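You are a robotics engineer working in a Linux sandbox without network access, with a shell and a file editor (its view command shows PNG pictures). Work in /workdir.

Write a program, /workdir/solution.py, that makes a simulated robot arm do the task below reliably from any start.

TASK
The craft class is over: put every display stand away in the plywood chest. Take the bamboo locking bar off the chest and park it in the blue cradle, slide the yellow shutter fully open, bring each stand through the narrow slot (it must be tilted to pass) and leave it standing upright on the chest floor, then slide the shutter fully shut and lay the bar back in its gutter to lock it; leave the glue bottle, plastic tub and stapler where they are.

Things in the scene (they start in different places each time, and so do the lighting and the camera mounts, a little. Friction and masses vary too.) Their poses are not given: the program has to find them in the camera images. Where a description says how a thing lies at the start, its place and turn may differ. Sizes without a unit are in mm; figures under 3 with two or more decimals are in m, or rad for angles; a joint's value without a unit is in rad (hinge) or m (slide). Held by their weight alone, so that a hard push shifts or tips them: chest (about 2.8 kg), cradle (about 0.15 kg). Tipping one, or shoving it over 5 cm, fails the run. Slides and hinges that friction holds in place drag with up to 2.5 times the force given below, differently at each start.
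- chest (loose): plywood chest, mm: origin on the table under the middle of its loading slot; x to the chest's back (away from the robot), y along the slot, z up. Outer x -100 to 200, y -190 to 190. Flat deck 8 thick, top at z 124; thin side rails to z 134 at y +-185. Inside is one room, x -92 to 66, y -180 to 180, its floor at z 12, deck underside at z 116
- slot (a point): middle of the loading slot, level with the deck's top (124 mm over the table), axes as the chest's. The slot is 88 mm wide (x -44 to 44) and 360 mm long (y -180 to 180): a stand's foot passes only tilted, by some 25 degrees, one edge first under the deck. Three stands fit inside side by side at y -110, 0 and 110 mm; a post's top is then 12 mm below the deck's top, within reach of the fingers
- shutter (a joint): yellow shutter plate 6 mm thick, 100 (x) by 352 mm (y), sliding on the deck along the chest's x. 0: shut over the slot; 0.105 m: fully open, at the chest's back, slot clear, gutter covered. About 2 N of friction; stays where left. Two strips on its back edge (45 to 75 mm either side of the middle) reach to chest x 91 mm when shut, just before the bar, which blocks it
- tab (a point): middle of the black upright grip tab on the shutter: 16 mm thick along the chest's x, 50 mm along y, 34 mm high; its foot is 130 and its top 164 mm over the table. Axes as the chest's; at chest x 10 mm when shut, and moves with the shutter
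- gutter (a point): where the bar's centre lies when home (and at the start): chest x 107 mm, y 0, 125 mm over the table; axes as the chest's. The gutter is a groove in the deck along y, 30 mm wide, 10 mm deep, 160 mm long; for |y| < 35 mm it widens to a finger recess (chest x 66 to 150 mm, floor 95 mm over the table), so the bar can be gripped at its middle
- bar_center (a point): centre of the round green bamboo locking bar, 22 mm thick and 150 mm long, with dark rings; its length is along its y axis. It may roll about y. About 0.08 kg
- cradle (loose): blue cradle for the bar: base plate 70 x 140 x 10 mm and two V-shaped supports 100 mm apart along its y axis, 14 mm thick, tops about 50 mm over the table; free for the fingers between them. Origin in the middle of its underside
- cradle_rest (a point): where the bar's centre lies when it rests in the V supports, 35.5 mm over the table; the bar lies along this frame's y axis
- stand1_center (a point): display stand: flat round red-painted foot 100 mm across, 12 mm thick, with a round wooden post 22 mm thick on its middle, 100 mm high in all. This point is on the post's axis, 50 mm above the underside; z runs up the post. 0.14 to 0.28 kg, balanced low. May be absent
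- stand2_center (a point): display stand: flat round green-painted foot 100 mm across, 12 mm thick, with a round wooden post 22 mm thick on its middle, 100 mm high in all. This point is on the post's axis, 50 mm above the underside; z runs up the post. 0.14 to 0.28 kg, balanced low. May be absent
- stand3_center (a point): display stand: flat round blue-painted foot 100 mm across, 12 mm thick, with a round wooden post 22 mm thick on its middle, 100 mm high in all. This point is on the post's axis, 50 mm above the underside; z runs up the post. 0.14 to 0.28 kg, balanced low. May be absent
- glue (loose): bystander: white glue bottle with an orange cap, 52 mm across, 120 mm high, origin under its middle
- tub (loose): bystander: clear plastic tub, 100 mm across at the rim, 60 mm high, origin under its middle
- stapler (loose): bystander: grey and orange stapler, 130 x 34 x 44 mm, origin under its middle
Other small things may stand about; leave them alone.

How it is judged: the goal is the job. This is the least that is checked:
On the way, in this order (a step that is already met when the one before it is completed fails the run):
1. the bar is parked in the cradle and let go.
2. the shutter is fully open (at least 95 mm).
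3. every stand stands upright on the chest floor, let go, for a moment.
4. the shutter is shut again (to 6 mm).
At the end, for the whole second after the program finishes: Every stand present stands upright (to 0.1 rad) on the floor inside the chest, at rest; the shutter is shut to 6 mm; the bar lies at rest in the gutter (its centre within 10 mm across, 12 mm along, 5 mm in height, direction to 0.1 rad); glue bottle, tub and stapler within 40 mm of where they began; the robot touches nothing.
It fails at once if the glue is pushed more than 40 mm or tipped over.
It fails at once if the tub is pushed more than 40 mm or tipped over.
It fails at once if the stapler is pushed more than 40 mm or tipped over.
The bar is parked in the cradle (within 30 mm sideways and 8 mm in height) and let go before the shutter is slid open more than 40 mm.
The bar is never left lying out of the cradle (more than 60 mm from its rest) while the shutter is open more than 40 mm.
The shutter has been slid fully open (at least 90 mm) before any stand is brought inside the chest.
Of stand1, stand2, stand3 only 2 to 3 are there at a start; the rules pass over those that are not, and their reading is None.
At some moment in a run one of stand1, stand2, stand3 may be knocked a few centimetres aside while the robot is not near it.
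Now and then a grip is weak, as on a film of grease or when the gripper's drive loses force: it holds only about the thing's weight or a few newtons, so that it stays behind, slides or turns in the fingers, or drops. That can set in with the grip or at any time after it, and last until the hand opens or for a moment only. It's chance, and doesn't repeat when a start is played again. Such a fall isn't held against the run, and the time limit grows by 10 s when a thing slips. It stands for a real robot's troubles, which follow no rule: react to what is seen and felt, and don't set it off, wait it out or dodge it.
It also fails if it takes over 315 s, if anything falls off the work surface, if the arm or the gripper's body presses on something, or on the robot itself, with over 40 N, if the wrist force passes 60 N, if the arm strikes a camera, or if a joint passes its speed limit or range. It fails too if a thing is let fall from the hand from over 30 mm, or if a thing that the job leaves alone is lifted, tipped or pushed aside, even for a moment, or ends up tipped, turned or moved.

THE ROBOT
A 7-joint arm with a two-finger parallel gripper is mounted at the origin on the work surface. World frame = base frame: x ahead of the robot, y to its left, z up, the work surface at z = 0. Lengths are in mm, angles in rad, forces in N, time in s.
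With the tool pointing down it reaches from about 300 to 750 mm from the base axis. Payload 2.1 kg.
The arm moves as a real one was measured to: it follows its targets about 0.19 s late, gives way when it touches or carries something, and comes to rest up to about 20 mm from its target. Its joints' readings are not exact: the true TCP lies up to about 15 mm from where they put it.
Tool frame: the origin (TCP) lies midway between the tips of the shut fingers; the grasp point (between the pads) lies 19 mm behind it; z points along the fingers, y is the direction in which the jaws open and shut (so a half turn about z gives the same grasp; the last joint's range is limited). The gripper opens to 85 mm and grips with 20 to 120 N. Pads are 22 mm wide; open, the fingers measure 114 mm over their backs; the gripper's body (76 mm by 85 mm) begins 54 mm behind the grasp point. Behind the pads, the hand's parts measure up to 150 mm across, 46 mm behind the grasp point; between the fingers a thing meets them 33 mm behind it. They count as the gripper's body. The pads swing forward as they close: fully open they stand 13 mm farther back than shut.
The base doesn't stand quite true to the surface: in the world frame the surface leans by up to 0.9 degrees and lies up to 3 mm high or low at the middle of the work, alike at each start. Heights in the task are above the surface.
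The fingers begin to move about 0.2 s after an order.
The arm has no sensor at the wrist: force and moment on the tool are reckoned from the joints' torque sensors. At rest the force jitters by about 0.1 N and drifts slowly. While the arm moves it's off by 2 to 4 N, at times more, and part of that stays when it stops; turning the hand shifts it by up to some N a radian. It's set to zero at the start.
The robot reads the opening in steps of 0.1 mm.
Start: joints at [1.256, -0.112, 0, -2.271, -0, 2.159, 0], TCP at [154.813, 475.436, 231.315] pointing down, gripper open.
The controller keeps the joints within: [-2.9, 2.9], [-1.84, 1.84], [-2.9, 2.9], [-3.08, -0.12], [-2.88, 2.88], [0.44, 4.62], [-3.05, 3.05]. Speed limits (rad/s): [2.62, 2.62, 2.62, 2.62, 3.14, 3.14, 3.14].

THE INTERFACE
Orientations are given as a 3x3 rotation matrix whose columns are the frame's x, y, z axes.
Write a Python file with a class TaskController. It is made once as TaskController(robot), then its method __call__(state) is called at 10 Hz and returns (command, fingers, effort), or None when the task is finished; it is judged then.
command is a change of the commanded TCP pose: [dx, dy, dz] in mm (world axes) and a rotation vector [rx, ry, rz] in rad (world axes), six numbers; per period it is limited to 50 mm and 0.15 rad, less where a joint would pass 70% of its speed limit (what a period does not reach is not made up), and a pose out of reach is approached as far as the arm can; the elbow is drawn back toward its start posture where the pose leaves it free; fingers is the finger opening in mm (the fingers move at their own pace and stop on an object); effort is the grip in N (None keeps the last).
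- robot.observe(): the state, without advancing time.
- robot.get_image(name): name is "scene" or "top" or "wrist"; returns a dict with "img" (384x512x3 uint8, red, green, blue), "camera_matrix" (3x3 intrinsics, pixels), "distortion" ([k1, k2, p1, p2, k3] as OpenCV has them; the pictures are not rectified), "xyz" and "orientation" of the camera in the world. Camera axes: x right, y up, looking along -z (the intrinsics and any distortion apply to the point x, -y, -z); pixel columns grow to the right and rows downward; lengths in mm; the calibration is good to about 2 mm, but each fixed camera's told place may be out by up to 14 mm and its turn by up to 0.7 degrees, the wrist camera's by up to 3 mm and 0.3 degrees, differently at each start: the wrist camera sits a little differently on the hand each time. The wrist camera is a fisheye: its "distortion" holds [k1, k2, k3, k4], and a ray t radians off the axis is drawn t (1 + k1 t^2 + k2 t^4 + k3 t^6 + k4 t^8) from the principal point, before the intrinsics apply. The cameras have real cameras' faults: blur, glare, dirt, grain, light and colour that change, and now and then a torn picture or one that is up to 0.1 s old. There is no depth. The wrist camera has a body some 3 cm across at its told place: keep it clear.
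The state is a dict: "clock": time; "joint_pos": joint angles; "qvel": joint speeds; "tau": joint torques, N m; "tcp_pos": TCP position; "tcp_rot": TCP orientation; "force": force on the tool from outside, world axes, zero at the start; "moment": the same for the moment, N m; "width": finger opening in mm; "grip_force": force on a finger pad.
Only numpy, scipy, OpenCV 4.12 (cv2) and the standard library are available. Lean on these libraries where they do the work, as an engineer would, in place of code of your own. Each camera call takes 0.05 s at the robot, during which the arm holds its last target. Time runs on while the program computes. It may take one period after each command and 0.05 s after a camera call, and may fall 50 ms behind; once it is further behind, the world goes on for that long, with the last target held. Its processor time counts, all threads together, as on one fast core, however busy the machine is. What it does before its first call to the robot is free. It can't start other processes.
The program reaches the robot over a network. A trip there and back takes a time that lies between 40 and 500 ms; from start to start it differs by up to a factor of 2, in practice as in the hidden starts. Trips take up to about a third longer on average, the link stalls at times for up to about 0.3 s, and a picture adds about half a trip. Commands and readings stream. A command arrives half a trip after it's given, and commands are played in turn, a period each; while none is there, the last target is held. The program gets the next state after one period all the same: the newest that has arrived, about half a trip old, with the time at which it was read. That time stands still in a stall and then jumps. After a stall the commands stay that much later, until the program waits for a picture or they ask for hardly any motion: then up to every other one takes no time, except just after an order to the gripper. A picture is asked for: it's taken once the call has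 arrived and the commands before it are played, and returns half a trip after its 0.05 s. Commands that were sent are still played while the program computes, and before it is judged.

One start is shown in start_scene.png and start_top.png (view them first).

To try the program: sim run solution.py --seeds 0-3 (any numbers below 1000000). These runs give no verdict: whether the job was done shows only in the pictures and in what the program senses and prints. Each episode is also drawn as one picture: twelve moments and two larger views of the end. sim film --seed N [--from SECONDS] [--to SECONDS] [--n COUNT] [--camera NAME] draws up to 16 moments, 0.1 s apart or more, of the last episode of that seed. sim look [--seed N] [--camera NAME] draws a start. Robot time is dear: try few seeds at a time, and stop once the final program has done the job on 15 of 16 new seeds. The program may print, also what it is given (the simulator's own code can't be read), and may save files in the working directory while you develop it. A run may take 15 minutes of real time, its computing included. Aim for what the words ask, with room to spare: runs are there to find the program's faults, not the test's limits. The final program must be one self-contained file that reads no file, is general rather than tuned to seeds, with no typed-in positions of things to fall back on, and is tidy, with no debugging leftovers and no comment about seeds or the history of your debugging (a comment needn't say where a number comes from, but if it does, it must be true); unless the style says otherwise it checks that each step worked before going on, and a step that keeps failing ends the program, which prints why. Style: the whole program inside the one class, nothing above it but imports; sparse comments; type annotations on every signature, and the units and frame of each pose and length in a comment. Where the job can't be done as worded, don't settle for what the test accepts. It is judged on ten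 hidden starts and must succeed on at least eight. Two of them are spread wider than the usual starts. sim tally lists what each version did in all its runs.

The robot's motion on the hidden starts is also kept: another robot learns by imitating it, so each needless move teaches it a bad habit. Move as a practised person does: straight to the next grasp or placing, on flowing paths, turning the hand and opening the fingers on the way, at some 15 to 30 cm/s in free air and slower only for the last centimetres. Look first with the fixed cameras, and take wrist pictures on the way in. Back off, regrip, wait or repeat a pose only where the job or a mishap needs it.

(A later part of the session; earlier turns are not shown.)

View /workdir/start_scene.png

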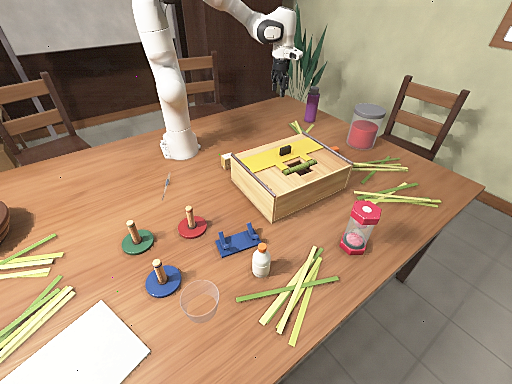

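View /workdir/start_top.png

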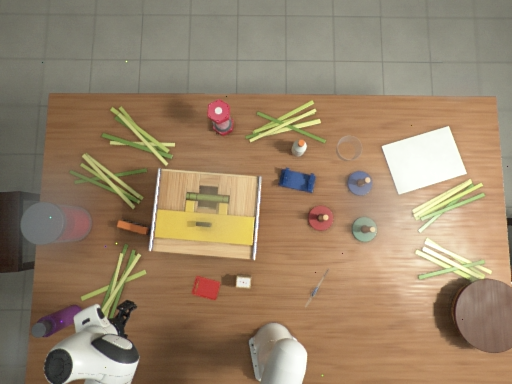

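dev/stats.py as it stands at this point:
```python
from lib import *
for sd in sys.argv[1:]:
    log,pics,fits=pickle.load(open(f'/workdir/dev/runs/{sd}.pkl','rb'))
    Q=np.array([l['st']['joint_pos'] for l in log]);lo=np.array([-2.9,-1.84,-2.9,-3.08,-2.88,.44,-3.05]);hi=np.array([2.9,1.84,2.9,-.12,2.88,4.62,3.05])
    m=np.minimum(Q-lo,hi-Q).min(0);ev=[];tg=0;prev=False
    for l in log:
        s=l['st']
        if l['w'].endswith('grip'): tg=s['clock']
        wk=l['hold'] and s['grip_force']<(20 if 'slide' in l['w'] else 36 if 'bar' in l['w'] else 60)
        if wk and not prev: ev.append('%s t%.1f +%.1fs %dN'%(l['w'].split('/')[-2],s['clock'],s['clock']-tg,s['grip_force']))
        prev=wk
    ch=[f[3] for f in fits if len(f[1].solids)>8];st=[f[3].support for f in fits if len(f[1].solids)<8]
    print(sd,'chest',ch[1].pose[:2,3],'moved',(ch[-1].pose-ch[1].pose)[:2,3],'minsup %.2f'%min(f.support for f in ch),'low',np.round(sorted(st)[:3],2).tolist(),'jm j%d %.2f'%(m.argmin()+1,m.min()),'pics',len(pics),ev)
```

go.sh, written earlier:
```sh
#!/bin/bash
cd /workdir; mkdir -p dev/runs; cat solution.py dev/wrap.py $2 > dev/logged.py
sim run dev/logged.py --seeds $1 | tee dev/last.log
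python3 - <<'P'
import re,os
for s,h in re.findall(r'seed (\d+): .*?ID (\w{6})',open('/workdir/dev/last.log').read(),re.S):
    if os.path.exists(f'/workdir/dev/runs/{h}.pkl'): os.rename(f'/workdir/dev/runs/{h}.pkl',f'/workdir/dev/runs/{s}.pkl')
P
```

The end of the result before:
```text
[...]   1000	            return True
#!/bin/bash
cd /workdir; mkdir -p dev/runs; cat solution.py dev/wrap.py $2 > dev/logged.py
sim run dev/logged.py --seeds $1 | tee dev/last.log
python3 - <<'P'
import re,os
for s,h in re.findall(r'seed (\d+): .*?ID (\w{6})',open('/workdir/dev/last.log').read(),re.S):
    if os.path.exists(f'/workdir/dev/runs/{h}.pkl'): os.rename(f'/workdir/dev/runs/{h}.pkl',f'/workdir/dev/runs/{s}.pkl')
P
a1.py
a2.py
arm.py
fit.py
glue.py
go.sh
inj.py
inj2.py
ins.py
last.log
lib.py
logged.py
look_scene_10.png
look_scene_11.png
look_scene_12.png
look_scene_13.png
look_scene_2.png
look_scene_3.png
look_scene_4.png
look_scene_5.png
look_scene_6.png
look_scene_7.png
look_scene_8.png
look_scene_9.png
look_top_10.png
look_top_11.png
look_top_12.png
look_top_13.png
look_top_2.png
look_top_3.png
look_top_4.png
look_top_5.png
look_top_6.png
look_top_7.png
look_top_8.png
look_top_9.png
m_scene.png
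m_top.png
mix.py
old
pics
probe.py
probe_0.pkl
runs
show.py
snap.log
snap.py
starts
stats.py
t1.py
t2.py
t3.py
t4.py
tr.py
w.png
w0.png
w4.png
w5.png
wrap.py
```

```bash
cd /workdir && cat -n solution.py | sed -n 236,266p;  cat -n solution.py | sed -n 724,791p; cat -n solution.py | sed -n 1000,1100p
```

```bash
cd /workdir && dev/go.sh 102,108,109,110 2>&1 | tail -80; cd dev; python3 stats.py 102 108 109 110; cat inj.py
```

```text
   236	            x = first[0] + scale * np.arange(scores.shape[1])
   237	            y = first[1] - scale * np.arange(scores.shape[0])
   238	            scores = scores * (np.hypot(x, y[:, None]) <= reach)
   239	            _, score, _, (column, row) = cv2.minMaxLoc(scores)
   240	            if score > best_score:
   241	                best, best_score = self._pose((x[column], y[row], lift), turn), score
   242	        if hasattr(model, "paint") and self._is_other_stand(flat, model, best):
   243	            best_score = 0.0
   244	        return guess @ best, best_score
   245	
   246	    def _is_other_stand(self, flat: SimpleNamespace, model: SimpleNamespace, pose: np.ndarray) -> bool:
   247	        """Whether the foot at `pose` (in the rectified frame) plainly has another stand's paint."""
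   248	        ring = flat.project(self._apply(pose, self._drum(36, (12,)))).T[::-1]
   249	        ring = ring[:, map_coordinates(flat.seen, ring, order=0) > 0]
   250	        if ring.shape[1] < 8:
   251	            return False
   252	        hue = [np.median(map_coordinates(flat.lab[..., k], ring, order=0)) for k in (1, 2)]
   253	        return max(np.dot(hue, paint) for paint in self.PAINT.values()) > np.dot(hue, model.paint) + 12
   254	
   255	    def _outline(self, flat: SimpleNamespace, model: SimpleNamespace, pose: np.ndarray, slide: float) -> tuple:
   256	        """Points on the model's visible outlines (model frame), their outward image normals, the
   257	        direction of the colour step across them, and whether they move with the shutter."""
   258	        owner = np.zeros(flat.seen.shape, np.uint8)
   259	        parts = []
   260	        for index, (corners, _, kind) in enumerate(model.solids, 1):
   261	            pixels = flat.project(self._apply(pose, corners + [slide * (kind == "sliding"), 0, 0]))
   262	            hull = self._fill(owner, pixels, index)
   263	            hull = np.append(hull, hull[0])
   264	            along = np.diff(pixels[hull], axis=0)
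   265	            run = np.append(0, np.cumsum(np.linalg.norm(along, axis=1)))
   266	            at = np.arange(1.0, run[-1] * (kind != "blank"), max(3.0, run[-1] / 120))
   724	    def _bar_in_hand(self, view: SimpleNamespace, park: bool) -> Optional[np.ndarray]:
   725	        """Updates how the bar is held, and the pose of the cradle or the chest it is bound for."""
   726	        seen = self._see(view, self._bar_model(), view.hand @ self.held, 9, (1.5, 4, 3, 0.03, 0, 0.01))
   727	        if seen is not None:
   728	            self.held = np.linalg.inv(view.hand) @ seen
   729	        if park:
   730	            return self._see_cradle(view, view.hand @ self.held)
   731	        view.hidden.append(self._apply(view.hand @ self.held, self._box((-13, 13), (-78, 78), (-9, 9))))
   732	        return self._see_chest(view)
   733	
   734	    def _over_bar(self) -> np.ndarray:
   735	        """The hand from which the wrist camera sees the whole bar."""
   736	        hand = self._at(self.bar, (0, 8, 0), self.ACROSS)
   737	        return self._at_height(hand, max(hand[2] + 70, self.chest[2, 3] + 155))
   738	
   739	    def _bar_grasp(self) -> np.ndarray:
   740	        """The hand on the bar's middle, or beside it if that lies over one of the cradle's supports."""
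   741	        x, y, _ = self._apply(np.linalg.inv(self.cradle), self.bar[:3, 3])
   742	        past = y - np.copysign(50, y)
   743	        shift = np.copysign(22, past) - past if abs(x) < 50 and abs(past) < 22 else 0.0
   744	        depth = np.clip(self.bar[2, 3] - self.chest[2, 3] - 8, 6, 13)
   745	        return self._at(self.bar, (0, shift, -depth), self.ACROSS)
   746	
   747	    def _move_bar(self, park: bool) -> Generator:
   748	        self.opening = 44.0
   749	        yield from self._move(self._over(self._over_bar(), 195))
   750	        bar = yield from self._look(self._see_bar)
   751	        if bar is None:
   752	            yield from self._hunt_bar()
   753	            return "the bar is not where it was"
   754	        if self.bar_fell and self._is_seated(park):
   755	            self.bar_fell = False
   756	            return ""
   757	        grasp = self._bar_grasp()
   758	        trouble = yield from self._move(self._down(grasp, 40, 30 if self.bar_fell else 15), guard=12,
   759	                                        gate=(bar[2, 3] + 10, 6))
   760	        if trouble:
   761	            return trouble
   762	
   763	        hover = self._at_height(self._at(self._seat(park), (0, 0, 0), self.ACROSS), self.chest[2, 3] + (165 if park else 152))
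   764	        trouble = yield from self._pick_up(bar, self.ACROSS, 60, hover, 180, lambda: self._near(bar, 25))
   765	        if not trouble:
   766	            seat = yield from self._look(lambda view: self._bar_in_hand(view, park))
   767	            trouble = self.LOST if self._lost() else "its seat is not in sight" if seat is None else ""
   768	        if trouble:
   769	            if self.holding and not self._lost():
   770	                yield from self._move([(self._at_height(self.hand, max(self.hand[2], hover[2], grasp[2] + 55)), self.NEAR)])
   771	                yield from self._put_down(grasp, 130)
   772	            fell = not self._near(bar, 40)
   773	            yield from self._release(44)
   774	            if fell:
   775	                yield from self._hunt_bar()
   776	            return trouble
   777	
   778	        self.bar, self.bar_fell = self._seat(park), False
   779	        goal = self._at(self.bar, (0, self.aim - self.held[0, 3], -self.held[2, 3] - 1), self.ACROSS)
   780	        gate = (goal[2] + 25, 7) if park else (goal[2] + 13, 2.5)
   781	        yield from self._put_down(goal, 105 if park else 28, gate)
   782	        yield from self._release(44)
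   783	        yield from self._move([(self._over_bar(), 0.8 * self.FAST)])
   784	        if (yield from self._look(self._see_bar)) is None:
   785	            yield from self._hunt_bar()
   786	        elif self._is_seated(park):
   787	            return ""
   788	        elif not park and abs(self._in_chest_frame(self.bar)[1]) < 10:
   789	            self.aim -= 0.5 * self._in_chest_frame(self.bar)[1]
   790	        return "the bar is not in its seat"
   791	
  1000	            return True
  1001	
  1002	        model = self._stand_model(stand.colour)
  1003	        firm = yield from self._look(read)
  1004	        if not firm or self.slack:
  1005	            return "the slot is not in sight" if firm is None else "it shifted in the fingers"
  1006	        plan = self._plan()
  1007	        print("plan", plan)
  1008	        hands = [self._carrying(self.chest, (x, plan[0], z), lean) for x, z, lean in self.PASSAGE]
  1009	        legs = [(hands[1], 0.5 * self.NEAR)] + [(hand, self.SLOW) for hand in hands[2:]]
  1010	        trouble = yield from self._lower(legs, plan, lambda: self.hand[2] > hands[4][2])
  1011	        if trouble and not self._lost():
  1012	            yield from self._move([(hand, self.SLOW) for hand in self.trail[::-3] + self.trail[:1]], 3)
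  1013	        return trouble
  1014	
  1015	    def _lower(self, legs: list, plan: tuple, alarm: Callable = bool) -> Generator:
  1016	        """Follows the legs, makes room inside the chest as planned, and stands the held stand down."""
  1017	        entry, pushes, berth = plan
  1018	        if pushes:
  1019	            # The foot passes over the other feet and meets their posts low down.
  1020	            legs = legs + [(self._carrying(self.chest, (-8, y, 35)), 1.4 * self.SLOW) for y in (entry, *pushes)]
  1021	            legs += [(legs[-1][0] + (0, 0, 1, 0, 0), 3.0)]
  1022	        floor = self._carrying(self.chest, (-8, berth, 8))
  1023	        legs = legs + [(self._at_height(floor, floor[2] + 29), self.NEAR), (floor, self.SLOW)]
  1024	        trouble = yield from self._move(legs, 4, 14, (floor[2] + 18, 5), alarm, floor[2] + 30)
  1025	        if trouble:
  1026	            return trouble
  1027	        yield from self._settle(np.zeros(6))
  1028	        return self.LOST if self._lost() else ""
  1029	
  1030	    def _set_down(self, stand: SimpleNamespace) -> Generator:
  1031	        """Puts a badly held stand down for a new grip: where it came from or on the open shutter,
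  1032	        whichever is nearer."""
  1033	        spots = [stand.pose] + [self.chest @ self._pose((self.shutter, y, 130)) for y in (-105, 105)]
  1034	        spot = min(spots, key=lambda pose: np.linalg.norm(pose[:2, 3] - self.hand[:2]))
  1035	        stand.pose = self._pose(spot[:3, 3], self._clear_yaw(spot))
  1036	        goal = self._carrying(stand.pose, (0, 0, 0), np.arctan2(self.held[0, 2], self.held[2, 2]))
  1037	        yield from self._put_down(goal, min(130.0, 0.6 * (self.hand[2] - goal[2])) if spot is not spots[0] else 140)
```

```text
seed 102: ran (79.28 s, 3.82 s of it while the program computed)
  peaks (forces smoothed over 0.04 s; joint_speed as a share of its limit): {'wrist_N': 9.92, 'joint_speed': 0.42}
  printed:
    bar off [ 0.2 -1.5 -1.1] -0.003 -0.004
    held [ -0.4   0.  -68.2] [ -4.1   1.1 -71.7]
    others [] 0
    plan (np.float64(15.0), [], np.float64(-114.0))
    held [ -1.3   0.  -66.9] [ -1.2  -0.7 -65. ]
    others [array([ -10.4, -110.5,    9.3])] 1
    plan (np.float64(15.0), [], np.float64(2.501991360216394))
    held [ -0.9   0.  -67.9] [ -0.8  -0.8 -66.6]
    others [array([ -11.6, -109.2,   11.4]), array([-15.7,   8. ,   9.2])] 2
    plan (np.float64(118.84356668620973), [], np.float64(118.84356668620973))
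    inside [array([ -11.5, -111.1,    9.2]), array([-15.7,   8.7,   9.3]), array([ -4.3, 122.9,   8.2])] 3
    bar off [ 2.1 -0.8 -0.8] 0.005 0.003
    ID 113def
seed 108: ran (91.83 s, 3.49 s of it while the program computed)
  peaks (forces smoothed over 0.04 s; joint_speed as a share of its limit): {'wrist_N': 9.53, 'joint_speed': 0.43}
  printed:
    bar off [ 0.1 -2.7 -0.6] -0.003 -0.004
    held [  1.4   0.  -67. ] [  2.2  -0.2 -66.1]
    others [] 0
    plan (np.float64(-114.0), [], np.float64(-114.0))
    held [ -4.6   0.  -67.2] [ -2.5  -0.8 -65.7]
    others [array([  -4.1, -114.8,    8.5])] 1
    plan (np.float64(0.0), [], np.float64(0.0))
    held [ -0.9   0.  -67.7] [  0.8  -0.8 -64.9]
    others [array([  -4.5, -116.3,    8.1]), array([ 2.2, 36.2,  8.7])] 2
    plan (np.float64(-35.750652910449816), [54.0], 0.0)
    inside [array([  -5.3, -115.4,    7.8]), array([ 10.1, 120.4,  10.1]), array([-14.3,   2.4,   9.7])] 3
    80.7 s: the grip went weak, gripping anew
    bar off [ 1.   0.5 -0.7] -0.006 -0.0
    ID ac3f6e
seed 109: ran (70.23 s, 3.74 s of it while the program computed)
  peaks (forces smoothed over 0.04 s; joint_speed as a share of its limit): {'wrist_N': 7.95, 'joint_speed': 0.4}
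  printed:
    bar off [-0.1 -3.2 -0.2] -0.003 -0.005
    held [ -2.    0.  -66.7] [ -1.3   2.5 -64.4]
    others [] 0
    plan (np.float64(-90.0), [], np.float64(-114.0))
    held [ -1.5   0.  -68. ] [  0.2   1.7 -66.9]
    others [array([  -7. , -109.5,    9.6])] 1
    plan (np.float64(3.4838981994770535), [], np.float64(3.4838981994770535))
    inside [array([  -7.5, -110.8,    8. ]), array([-4.7,  6.8, 10.4])] 2
    bar off [ 1.6  0.6 -0.9] -0.0 0.003
    ID 60f1c8
seed 110: ran (67.45 s, 3.91 s of it while the program computed)
  peaks (forces smoothed over 0.04 s; joint_speed as a share of its limit): {'wrist_N': 9.34, 'joint_speed': 0.39}
  printed:
    bar off [ 0.1 -4.1  0.1] -0.001 -0.004
    held [  4.    0.  -68.2] [  3.8  -0.7 -67.3]
    others [] 0
    plan (np.float64(-114.0), [], np.float64(-114.0))
    held [ -0.8   0.  -67.9] [  0.6  -0.4 -66.1]
    others [array([  -5.2, -114. ,    9.3])] 1
    plan (np.float64(0.0), [], np.float64(0.0))
    inside [array([  -6.2, -114.5,    8.8]), array([-6. ,  0.4, 10.1])] 2
    bar off [ 1.7 -1.4 -0.9] -0.005 0.002
    ID e371cb
seed 102 drawn, picture: /workdir/pics/film_58_102.png
seed 108 drawn, picture: /workdir/pics/film_58_108.png
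seed 109 drawn, picture: /workdir/pics/film_58_109.png
seed 110 drawn, picture: /workdir/pics/film_58_110.png
4 run
102 chest [424.2 143. ] moved [-0.1 -0.3] minsup 0.89 low [0.57, 0.83, 0.86] jm j4 0.10 pics 17 ['pick_up t25.9 +2.3s 21N']
108 chest [568.1 119.7] moved [6.9 0.4] minsup 0.86 low [0.9, 0.9, 0.93] jm j4 0.38 pics 17 ['pick_up t80.6 +0.3s 24N']
109 chest [406.4 271.5] moved [-0.3  0.5] minsup 0.88 low [0.91, 0.92, 0.97] jm j4 0.09 pics 17 []
110 chest [475.  153.4] moved [0.6 0.2] minsup 0.89 low [0.9, 0.93, 0.96] jm j4 0.08 pics 17 []

_Logged = TaskController
class TaskController(_Logged):
    """dev only: opens the fingers for a moment at chosen places, once each"""
    PLANS = {
     '95a402': [('bar',-120,999),('stand',-300,999),('stand',-150,999)],          # 0
     '9f92a7': [('bar',-260,999),('stand',-200,999),('pass',0,215)],          # 1
     '1728e8': [('stand',-230,999),('pass',0,190),('pass',0,175)],    # 2
     '2013c2': [('bar',-200,999),('stand',-130,999),('pass',0,182),('pass',0,160)],    # 3
    }
    def __call__(s, st):
        r=super().__call__(st)
        if r is None or not hasattr(s,'chest'): return r
        if not hasattr(s,'_todo'): s._todo=list(s.PLANS.get(s._id,[])); s._open=0; s._n=0
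        w=s._log[-1]['w']; p=s._apply(np.linalg.inv(s.chest),st['tcp_pos'])
        if s._todo and s.holding and not s._open and s.slack==0:
            k,y,z=s._todo[0]
            hit=(k=='bar' and 'move_bar' in w and 'pick_up/move' in w and p[1]<y and p[2]>150 and s.shutter<5) or \
                (k=='stand' and 'stow/pick_up/move' in w and p[1]>y and p[2]>200 and s._off_chest(s.stands and min(s.stands,key=lambda t:s._off_chest(t.pose[:3,3])).pose[:3,3])>0 and not s._near(min(s.stands,key=lambda t:s._off_chest(t.pose[:3,3])).pose,15)) or \
                (k=='pass' and 'lower/move' in w and p[2]<z)
            if hit: s._open=2; print('INJECT',s._todo.pop(0),'%.1f'%st['clock'],p.round())
        if s._open: s._open-=1; return r[0],30.0,r[2]
        return r
```

```bash
cd /workdir/dev; cat wrap.py; cat tr.py; cat stats.py; python3 tr.py 108 12 24 1 | cut -c1-220
```

View /workdir/pics/film_58_108.png

```text

import pickle as _pk, hashlib as _hl, traceback as _tb, sys as _sys
_Base = TaskController
class TaskController(_Base):
    def __init__(s, robot):
        s._log=[]; s._pics=[]; s._fits=[]; s._id=None
        class R:
            def get_image(_, n):
                d=robot.get_image(n); s._pics.append((n,d,robot.observe()))
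                if s._id is None: s._id=_hl.md5(d['xyz'].tobytes()).hexdigest()[:6]
                return d
            def observe(_): return robot.observe()
        super().__init__(R())
    def _refine(s, view, model, guess, *a, **k):
        f=super()._refine(view, model, guess, *a, **k)
        s._fits.append((len(s._pics)-1, model, guess, f, list(view.hidden), a)); return f
    def __call__(s, st):
        try: r=super().__call__(st)
        except Exception: print(_tb.format_exc()); r=None
        if r is None:
            _pk.dump((s._log,s._pics,s._fits),open(f'/workdir/dev/runs/{s._id}.pkl','wb')); print('ID',s._id); return None
        g=s.steps; names=[]
        while g is not None: names.append(g.gi_code.co_name); g=g.gi_yieldfrom
        s._log.append(dict(st=dict(st),hand=s.hand.copy(),cmd=s.commanded.copy(),trim=s.trim.copy(),err=s.error.copy(),op=s.opening,hold=s.holding,w='/'.join(n[1:] for n in names[2:-1])))
        return r
from lib import *
log,pics,fits=pickle.load(open(f'/workdir/dev/runs/{sys.argv[1]}.pkl','rb'))
a,b=float(sys.argv[2]),float(sys.argv[3]);k=int(sys.argv[4]) if len(sys.argv)>4 else 1
f=lambda v,p='%5.1f':' '.join(p%x for x in v)
for l in log[::k]:
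    s=l['st']
    if a<=s['clock']<=b: print('%.2f'%s['clock'],f(l['hand'][:3],'%4.0f'),f(l['hand'][3:],'%.2f'),'|e',f(l['err'][:3]),'|t',f(l['trim'][:3]),'|F',f(s['force']),'w%.1f g%.0f'%(s['width'],s['grip_force']),'/'.join(l['w'].split('/')[-2:]))
from lib import *
for sd in sys.argv[1:]:
    log,pics,fits=pickle.load(open(f'/workdir/dev/runs/{sd}.pkl','rb'))
    Q=np.array([l['st']['joint_pos'] for l in log]);lo=np.array([-2.9,-1.84,-2.9,-3.08,-2.88,.44,-3.05]);hi=np.array([2.9,1.84,2.9,-.12,2.88,4.62,3.05])
    m=np.minimum(Q-lo,hi-Q).min(0);ev=[];tg=0;prev=False
    for l in log:
        s=l['st']
        if l['w'].endswith('grip'): tg=s['clock']
        wk=l['hold'] and s['grip_force']<(20 if 'slide' in l['w'] else 36 if 'bar' in l['w'] else 60)
        if wk and not prev: ev.append('%s t%.1f +%.1fs %dN'%(l['w'].split('/')[-2],s['clock'],s['clock']-tg,s['grip_force']))
        prev=wk
    ch=[f[3] for f in fits if len(f[1].solids)>8];st=[f[3].support for f in fits if len(f[1].solids)<8]
    print(sd,'chest',ch[1].pose[:2,3],'moved',(ch[-1].pose-ch[1].pose)[:2,3],'minsup %.2f'%min(f.support for f in ch),'low',np.round(sorted(st)[:3],2).tolist(),'jm j%d %.2f'%(m.argmin()+1,m.min()),'pics',len(pics),ev)
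12.01  528 -224   28 1.56 0.00 |e   0.2   0.2  -4.8 |t   9.6  -4.5   0.8 |F   0.9  -1.2   0.2 w20.2 g59 put_down/move
12.11  528 -224   27 1.56 0.00 |e   0.7  -0.2  -2.9 |t   9.7  -4.6   0.5 |F   1.2  -0.8   0.2 w20.2 g59 put_down/move
12.21  528 -224   27 1.56 0.00 |e   1.3  -0.4  -0.5 |t  10.0  -4.6   0.4 |F   0.7  -1.5  -0.6 w20.2 g59 put_down/move
12.31  528 -224   27 1.56 0.00 |e   1.5  -0.5   1.3 |t  10.2  -4.7   0.6 |F   1.6  -0.2   0.6 w20.2 g59 move_bar/put_down
12.41  528 -224   27 1.56 0.00 |e   0.7  -0.3   1.2 |t  10.2  -4.7   0.6 |F   0.3   0.5   2.1 w20.2 g59 move_bar/release
12.51  528 -224   27 1.56 0.00 |e  -0.5   0.1  -0.2 |t  10.2  -4.7   0.6 |F   0.6  -0.1   0.2 w20.2 g59 move_bar/release
12.61  528 -224   27 1.56 0.00 |e  -1.0   0.2  -0.6 |t  10.2  -4.7   0.6 |F   0.6  -0.1   0.1 w20.2 g59 move_bar/release
12.71  528 -224   27 1.56 0.00 |e  -1.0   0.2  -0.7 |t  10.2  -4.7   0.6 |F   0.9  -0.2  -0.0 w21.6 g5 move_bar/release
12.81  528 -224   28 1.56 0.00 |e  -1.3   0.1  -0.8 |t  10.0  -4.7   0.5 |F   0.9  -0.0   0.6 w36.0 g0 move_bar/move
12.91  528 -223   33 1.56 0.00 |e  -1.8  -0.0  -1.0 |t   9.7  -4.7   0.3 |F   0.5  -0.0   0.6 w44.0 g0 move_bar/move
13.01  528 -223   44 1.56 0.00 |e  -2.0  -0.2  -0.9 |t   9.3  -4.7   0.1 |F   0.7  -0.3   0.3 w44.0 g0 move_bar/move
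13.11  528 -222   61 1.56 0.00 |e  -2.1  -0.3   0.1 |t   8.9  -4.8   0.2 |F   0.6  -0.5  -0.1 w44.0 g0 move_bar/move
13.21  528 -221   81 1.56 0.00 |e  -2.9   0.0   3.1 |t   8.4  -4.8   0.6 |F   0.7  -0.4  -0.3 w44.0 g0 move_bar/move
13.31  528 -219  103 1.56 0.00 |e  -5.4   1.0   8.0 |t   7.6  -4.6   1.1 |F   0.8  -0.2  -0.4 w44.0 g0 move_bar/move
13.41  528 -218  123 1.56 0.00 |e  -8.0   1.8  12.6 |t   6.7  -4.4   1.5 |F   1.5   0.4  -1.4 w44.0 g0 move_bar/move
13.51  528 -217  139 1.56 0.00 |e  -9.8   2.3  14.4 |t   5.9  -4.3   1.9 |F   0.4   0.1  -1.3 w44.0 g0 move_bar/move
13.61  528 -217  150 1.56 0.00 |e -10.9   2.6  12.5 |t   5.0  -4.1   2.1 |F   0.5  -0.6  -0.6 w44.0 g0 move_bar/move
13.71  528 -216  155 1.56 0.00 |e -11.1   2.5   8.2 |t   4.2  -3.9   2.2 |F   0.5  -0.3  -0.9 w44.0 g0 move_bar/move
13.81  528 -216  156 1.56 0.00 |e -10.2   2.1   3.3 |t   3.3  -3.7   2.3 |F   0.4  -2.1  -1.4 w44.0 g0 move_bar/move
13.91  528 -216  156 1.56 0.00 |e  -8.6   1.4  -0.4 |t   3.3  -3.7   2.3 |F   0.1  -2.6  -1.5 w44.0 g0 look/settle
14.01  528 -216  156 1.56 0.00 |e  -6.7   0.8  -2.1 |t   3.3  -3.7   2.3 |F   0.5  -1.6  -0.1 w44.0 g0 look/settle
14.11  528 -216  156 1.56 0.00 |e  -5.4   0.4  -1.8 |t   3.3  -3.7   2.3 |F   0.2  -2.7  -0.3 w44.0 g0 look/settle
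14.21  528 -216  157 1.56 0.00 |e  -5.2   0.3   0.2 |t   2.3  -3.6   2.3 |F   0.4  -2.9  -0.8 w44.0 g0 slide/move
14.64  528 -216  162 1.56 0.00 |e  -5.3  -0.0   0.2 |t   1.4  -3.6   2.4 |F   0.5  -3.4  -0.6 w44.0 g0 slide/move
14.74  528 -214  171 1.56 0.00 |e  -5.2  -0.1   0.4 |t   0.5  -3.7   2.4 |F   0.4  -3.4  -0.7 w44.0 g0 slide/move
14.84  529 -207  182 1.55 0.00 |e  -4.4  -0.1   1.7 |t  -0.3  -3.7   2.7 |F   0.1  -3.1  -1.4 w44.0 g0 slide/move
14.94  531 -192  190 1.55 0.00 |e  -3.2   0.1   4.9 |t  -0.9  -3.6   3.4 |F   0.2  -2.6  -1.6 w44.0 g0 slide/move
15.04  534 -171  194 1.55 0.00 |e  -1.7   0.8   8.2 |t  -1.1  -3.5   4.1 |F  -0.7  -2.7  -2.1 w44.0 g0 slide/move
15.14  538 -145  195 1.54 0.00 |e  -0.9   2.2   9.0 |t  -1.3  -3.3   4.7 |F  -0.2  -2.8  -0.6 w44.0 g0 slide/move
15.24  541 -119  195 1.54 0.00 |e  -1.1   4.1   6.7 |t  -1.4  -3.2   5.1 |F   0.7  -2.3  -1.3 w44.0 g0 slide/move
15.34  545  -92  194 1.53 0.00 |e  -2.2   5.0   2.6 |t  -1.5  -3.1   5.3 |F   1.0  -3.7   0.4 w44.0 g0 slide/move
15.44  549  -65  194 1.53 0.00 |e  -5.0   3.8  -1.6 |t  -1.9  -3.0   5.2 |F   1.0  -3.2  -0.6 w44.0 g0 slide/move
15.54  553  -38  194 1.53 0.00 |e  -7.2   0.5  -3.3 |t  -2.2  -3.0   5.0 |F   2.7  -2.7   1.0 w44.0 g0 slide/move
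15.64  556  -12  193 1.52 0.00 |e  -7.4  -3.0  -2.6 |t  -2.6  -3.0   4.9 |F   1.9  -2.4  -0.7 w44.0 g0 slide/move
15.74  560   15  193 1.52 0.00 |e  -6.2  -5.3  -1.0 |t  -2.9  -3.1   4.8 |F  -0.1  -1.2  -0.5 w44.0 g0 slide/move
15.84  564   42  193 1.51 0.00 |e  -4.3  -6.0  -0.1 |t  -3.1  -3.2   4.8 |F   1.1  -0.1  -1.7 w44.0 g0 slide/move
15.94  568   68  192 1.51 0.00 |e  -2.2  -5.7  -0.3 |t  -3.2  -3.2   4.8 |F   0.5  -1.0  -1.3 w44.0 g0 slide/move
16.04  571   91  190 1.50 0.00 |e   1.0  -5.1  -0.8 |t  -3.1  -3.3   4.8 |F   1.3  -2.3  -1.1 w44.0 g0 slide/move
16.14  573  108  185 1.50 0.00 |e   5.1  -4.5  -1.4 |t  -2.9  -3.3   4.7 |F   0.8  -3.6  -0.3 w44.0 g0 slide/move
16.24  575  118  176 1.50 0.00 |e   8.5  -4.1  -2.9 |t  -2.5  -3.3   4.5 |F   0.7  -2.8   0.7 w44.0 g0 slide/move
16.32  575  119  171 1.50 0.00 |e   9.6  -8.6  -4.4 |t  -1.9  -3.5   4.3 |F   0.6  -1.9   1.0 w44.0 g0 slide/move
16.44  575  120  168 1.50 0.00 |e  11.4  -8.1  -5.7 |t  -1.1  -3.6   3.9 |F   0.8  -1.5  -1.2 w44.0 g0 slide/move
16.54  575  121  167 1.50 0.00 |e  13.0  -6.8  -5.3 |t   0.1  -3.8   3.5 |F  -0.1  -1.6   1.0 w44.0 g0 slide/move
16.64  575  121  166 1.50 0.00 |e  13.4  -4.5  -3.5 |t   1.9  -4.1   3.1 |F   0.0  -1.1   0.5 w44.0 g0 slide/move
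16.74  575  121  165 1.50 0.00 |e  12.3  -1.7  -1.6 |t   3.8  -4.3   3.0 |F  -1.0  -0.7   1.7 w44.0 g0 slide/move
16.84  575  121  165 1.50 0.00 |e  10.0   1.0  -0.3 |t   5.6  -4.1   2.9 |F  -0.5  -1.2   1.0 w44.0 g0 slide/move
16.94  575  121  164 1.50 0.00 |e   7.1   3.1   0.1 |t   6.8  -3.6   2.9 |F  -0.7  -0.8   1.0 w44.0 g0 slide/move
17.04  575  122  161 1.50 0.00 |e   4.4   4.2  -0.3 |t   7.6  -2.8   2.9 |F  -0.8  -0.2   0.7 w44.0 g0 slide/move
17.14  575  122  155 1.50 0.00 |e   2.3   4.0  -1.1 |t   8.0  -2.1   2.7 |F  -0.2   0.1  -0.1 w44.0 g0 slide/move
17.24  575  122  149 1.50 0.00 |e   1.1   2.9  -2.1 |t   8.2  -1.6   2.3 |F  -0.5  -0.6  -0.1 w44.0 g0 slide/move
17.34  575  122  145 1.50 0.00 |e   0.6   1.5  -3.2 |t   8.3  -1.3   1.8 |F  -0.2  -1.1  -0.1 w44.0 g0 slide/move
17.44  575  122  143 1.50 0.00 |e  -0.1   0.1  -4.0 |t   8.3  -1.3   1.3 |F   0.8  -1.6   0.7 w44.0 g0 slide/move
17.54  575  122  142 1.50 0.00 |e  -1.1  -0.9  -3.8 |t   8.1  -1.5   0.8 |F   1.3  -1.4   0.5 w44.0 g0 slide/move
17.64  575  122  142 1.50 0.00 |e  -1.9  -1.2  -2.4 |t   7.8  -1.7   0.6 |F   0.8  -0.5   0.8 w44.0 g0 slide/move
17.74  575  122  142 1.50 0.00 |e  -2.4  -0.9  -1.1 |t   7.8  -1.7   0.6 |F   1.2  -0.8   0.1 w44.0 g0 slide/grip
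17.84  575  122  142 1.50 0.00 |e  -2.8  -0.3   0.5 |t   7.8  -1.7   0.6 |F   1.7   0.0   1.3 w44.0 g0 slide/grip
17.94  575  122  142 1.50 0.00 |e  -3.2   0.2   0.9 |t   7.8  -1.7   0.6 |F   1.4   0.3   1.5 w44.0 g0 slide/grip
18.04  575  122  142 1.50 0.00 |e  -3.3   0.4   0.7 |t   7.8  -1.7   0.6 |F   1.1  -0.1   1.8 w43.4 g0 slide/grip
18.14  575  122  142 1.50 0.00 |e  -3.4   0.4   0.7 |t   7.8  -1.7   0.6 |F   1.2  -0.1   2.2 w29.5 g0 slide/grip
18.24  575  122  142 1.50 0.00 |e  -3.4   0.2   0.7 |t   7.8  -1.7   0.6 |F   0.8  -2.6   0.5 w15.9 g30 slide
18.34  576  122  142 1.50 0.00 |e  -3.7   0.2   0.7 |t   6.8  -1.7   0.6 |F  -0.9  -1.2   2.7 w15.9 g30 slide/move
18.44  579  122  142 1.50 0.00 |e  -3.8   0.2   0.7 |t   5.7  -1.7   0.6 |F  -1.4  -1.1   3.1 w15.9 g29 slide/move
18.54  586  121  142 1.50 0.00 |e  -3.8   0.2   0.7 |t   4.6  -1.7   0.6 |F  -1.2  -1.1   3.2 w15.9 g29 slide/move
18.64  595  121  142 1.50 0.00 |e  -3.1   0.2   0.7 |t   3.7  -1.7   0.6 |F  -1.4  -1.0   3.5 w15.7 g29 slide/move
18.74  605  120  143 1.50 0.00 |e  -1.1   0.1   0.7 |t   3.4  -1.7   0.6 |F  -1.5  -0.5   3.3 w15.7 g29 slide/move
18.84  615  119  143 1.50 0.00 |e   3.2  -0.2   0.7 |t   4.0  -1.7   0.6 |F  -1.5   0.3   0.4 w15.7 g29 slide/move
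18.94  625  118  143 1.50 0.00 |e   8.6  -0.6   0.8 |t   5.1  -1.7   0.6 |F  -1.7   0.4  -0.9 w15.7 g29 slide/move
19.04  635  118  143 1.50 0.00 |e  11.4  -1.0   1.0 |t   6.2  -1.7   0.6 |F  -2.5  -0.3  -0.7 w15.6 g29 slide/move
19.14  645  117  144 1.50 0.00 |e  11.4  -1.3   1.1 |t   7.2  -1.7   0.6 |F  -2.6  -0.1  -1.0 w15.6 g29 slide/move
19.24  654  116  144 1.50 0.00 |e  10.7  -1.5   1.3 |t   8.2  -1.7   0.6 |F  -2.8   0.4  -1.3 w15.6 g29 slide/move
19.34  662  116  144 1.50 0.00 |e   9.4  -1.7   1.4 |t   9.0  -1.7   0.6 |F  -2.1   0.3  -2.3 w15.6 g29 slide/move
19.44  668  115  144 1.50 0.00 |e   8.0  -1.8   1.6 |t   9.7  -1.7   0.6 |F  -1.4   0.3  -2.6 w15.6 g29 slide/move
19.54  672  115  144 1.50 0.00 |e   6.6  -2.0   1.7 |t  10.3  -1.7   0.6 |F  -0.4   0.4  -1.0 w15.6 g29 slide/move
19.64  676  115  144 1.50 0.00 |e   5.1  -2.1   1.9 |t  10.8  -1.7   0.6 |F  -1.1   0.6  -0.3 w15.6 g29 slide/move
19.74  679  115  144 1.50 0.00 |e   3.4  -2.2   2.0 |t  11.3  -1.7   0.6 |F  -0.7   0.7  -2.0 w15.6 g29 slide/move
19.84  682  114  144 1.50 0.00 |e   1.9  -2.2   2.1 |t  11.6  -1.7   0.6 |F  -1.1  -0.1  -1.1 w15.6 g29 slide/move
19.94  683  114  144 1.50 0.00 |e   0.7  -2.3   2.2 |t  11.8  -1.7   0.6 |F  -1.2  -0.1  -1.5 w15.6 g29 slide/move
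20.04  684  114  144 1.50 0.00 |e  -0.3  -2.3   2.2 |t  11.7  -1.7   0.6 |F  -1.1  -0.1  -1.4 w15.6 g29 slide/move
20.14  684  114  144 1.50 0.00 |e  -0.3  -2.3   2.2 |t  11.6  -1.7   0.6 |F  -3.2   0.4  -3.1 w15.6 g30 slide/move
20.24  684  114  144 1.50 0.00 |e   1.9  -2.4   2.3 |t  12.1  -1.7   0.6 |F  -5.7  -0.2   0.2 w15.6 g35 slide
20.34  684  114  144 1.50 0.00 |e   3.3  -2.4   2.3 |t  13.0  -1.7   0.6 |F  -6.2  -0.3  -0.1 w15.6 g37 slide
20.44  684  114  144 1.50 0.00 |e   3.9  -2.5   2.3 |t  14.1  -1.7   0.6 |F  -6.2  -0.3  -0.1 w15.6 g37 slide
20.54  684  114  144 1.50 0.00 |e   4.1  -2.5   2.3 |t  15.3  -1.7   0.6 |F  -6.8  -0.5  -0.1 w15.6 g38 slide
20.64  684  114  144 1.50 0.00 |e   3.9  -2.4   2.3 |t  16.4  -1.7   0.6 |F  -6.9  -0.4  -0.3 w15.6 g39 slide
20.74  684  114  144 1.50 0.00 |e   2.4  -2.1   2.3 |t  17.1  -1.7   0.6 |F  -6.5  -0.6   0.2 w15.6 g39 slide
20.84  684  114  144 1.50 0.00 |e   0.7  -1.8   2.3 |t   6.9  -1.7   0.6 |F  -6.4  -0.6   0.6 w15.6 g38 slide/release
20.94  684  114  144 1.50 0.00 |e  -0.8  -1.5   2.3 |t   6.9  -1.7   0.6 |F  -6.4  -0.6   0.7 w15.6 g38 slide/release
21.04  684  114  144 1.50 0.00 |e  -1.7  -1.4   2.3 |t   6.9  -1.7   0.6 |F  -4.6  -0.5   1.2 w15.6 g38 slide/release
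21.14  684  114  144 1.50 0.00 |e  -1.7  -1.4   2.4 |t   6.9  -1.7   0.6 |F  -0.1  -0.9  -4.9 w16.1 g17 slide/release
21.24  684  114  144 1.50 0.00 |e  -1.9  -0.1   2.6 |t   6.9  -1.7   0.6 |F   1.0  -1.7   0.3 w30.1 g0 look/settle
21.34  684  114  146 1.50 0.00 |e  -2.2   1.6   2.6 |t   6.5  -1.4   1.0 |F   1.0  -1.4   0.2 w43.5 g0 spot_stand/move
21.73  684  114  150 1.50 0.00 |e  -2.3   2.4   2.6 |t   6.0  -1.0   1.5 |F   1.3  -1.7  -0.2 w44.0 g0 spot_stand/move
21.83  681  112  158 1.48 0.00 |e  -2.3   2.3   2.8 |t   5.6  -0.6   2.0 |F   1.3  -1.5  -0.1 w44.0 g0 spot_stand/move
21.93  675  106  167 1.45 0.00 |e  -2.2   1.7   3.8 |t   5.2  -0.3   2.6 |F   1.3  -1.8  -0.5 w45.4 g0 spot_stand/move
22.03  664   95  174 1.39 0.00 |e  -2.8   0.5   6.0 |t   4.8  -0.2   3.5 |F   1.2  -2.1  -0.7 w52.0 g0 spot_stand/move
22.13  647   79  177 1.30 0.00 |e  -5.5  -1.3   7.5 |t   4.0  -0.4   4.2 |F   0.8  -1.4  -2.3 w52.0 g0 spot_stand/move
22.23  629   61  176 1.20 0.00 |e -11.5  -3.4   6.8 |t   2.9  -0.7   4.7 |F   2.1  -0.3  -2.1 w52.0 g0 spot_stand/move
22.33  609   43  174 1.10 0.00 |e -17.2  -4.2   4.6 |t   2.0  -0.9   5.0 |F   3.5  -0.1  -2.3 w52.0 g0 spot_stand/move
22.43  589   24  173 0.99 0.00 |e -19.8  -3.4   1.9 |t   1.3  -1.1   5.2 |F   3.4   0.3  -3.3 w52.0 g0 spot_stand/move
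22.53  570    5  172 0.89 0.00 |e -19.3  -1.3  -0.4 |t   0.9  -1.1   5.2 |F   1.8  -0.1  -0.6 w52.0 g0 spot_stand/move
22.63  550  -13  170 0.78 0.00 |e -18.8   1.1  -1.7 |t   0.6  -1.1   5.1 |F   2.5   0.3  -0.9 w52.0 g0 spot_stand/move
22.73  531  -32  169 0.68 0.00 |e -17.9   3.5  -1.7 |t   0.3  -1.0   5.0 |F   2.7  -0.5  -1.5 w52.0 g0 spot_stand/move
22.83  511  -50  167 0.57 0.00 |e -16.4   5.3  -0.9 |t   0.1  -0.9   4.9 |F   1.6  -1.5  -1.3 w52.0 g0 spot_stand/move
22.93  492  -69  166 0.47 0.00 |e -14.5   6.0   0.0 |t  -0.2  -0.8   4.9 |F   2.4  -1.6  -0.8 w52.0 g0 spot_stand/move
22.98  472  -88  164 0.36 0.00 |e  -2.4  16.9   1.1 |t  -0.2  -0.5   5.0 |F   0.7  -0.7  -2.7 w52.0 g0 spot_stand/move
23.13  453 -106  163 0.26 0.00 |e   0.3  16.0   1.6 |t  -0.2  -0.3   5.1 |F   1.6  -1.2  -0.1 w52.0 g0 spot_stand/move
23.23  434 -124  161 0.15 0.00 |e   1.8  15.0   1.5 |t  -0.2   0.0   5.1 |F   2.1  -0.4  -0.4 w52.0 g0 spot_stand/move
23.33  416 -141  160 0.06 0.00 |e   2.9  13.9   1.2 |t  -0.1   0.2   5.2 |F   1.8  -0.8  -1.0 w52.0 g0 spot_stand/move
23.43  403 -154  159 -0.01 0.00 |e   3.3  12.7   0.8 |t  -0.1   0.5   5.2 |F   1.6  -1.5  -0.6 w52.0 g0 spot_stand/move
23.53  394 -162  158 -0.06 0.00 |e   3.9  11.8   0.5 |t  -0.0   0.7   5.3 |F   1.4  -2.7  -0.4 w52.0 g0 spot_stand/move
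23.63  391 -165  158 -0.07 0.00 |e   4.7  11.2   0.2 |t   0.1   0.9   5.3 |F   1.9  -2.4  -0.4 w52.0 g0 spot_stand/move
23.73  390 -166  158 -0.08 0.00 |e   5.5  10.1  -0.2 |t   0.2   1.1   5.3 |F   0.4  -3.9  -1.9 w52.0 g0 spot_stand/move
23.83  390 -166  158 -0.08 0.00 |e  -0.2   2.1  -1.3 |t   0.2   1.1   5.3 |F   1.7  -2.6  -1.3 w52.0 g0 look/settle
23.93  390 -166  158 -0.08 0.00 |e   0.2  -0.4  -2.0 |t   0.2   1.1   5.3 |F   2.4  -3.9  -1.7 w52.0 g0 look/settle
```

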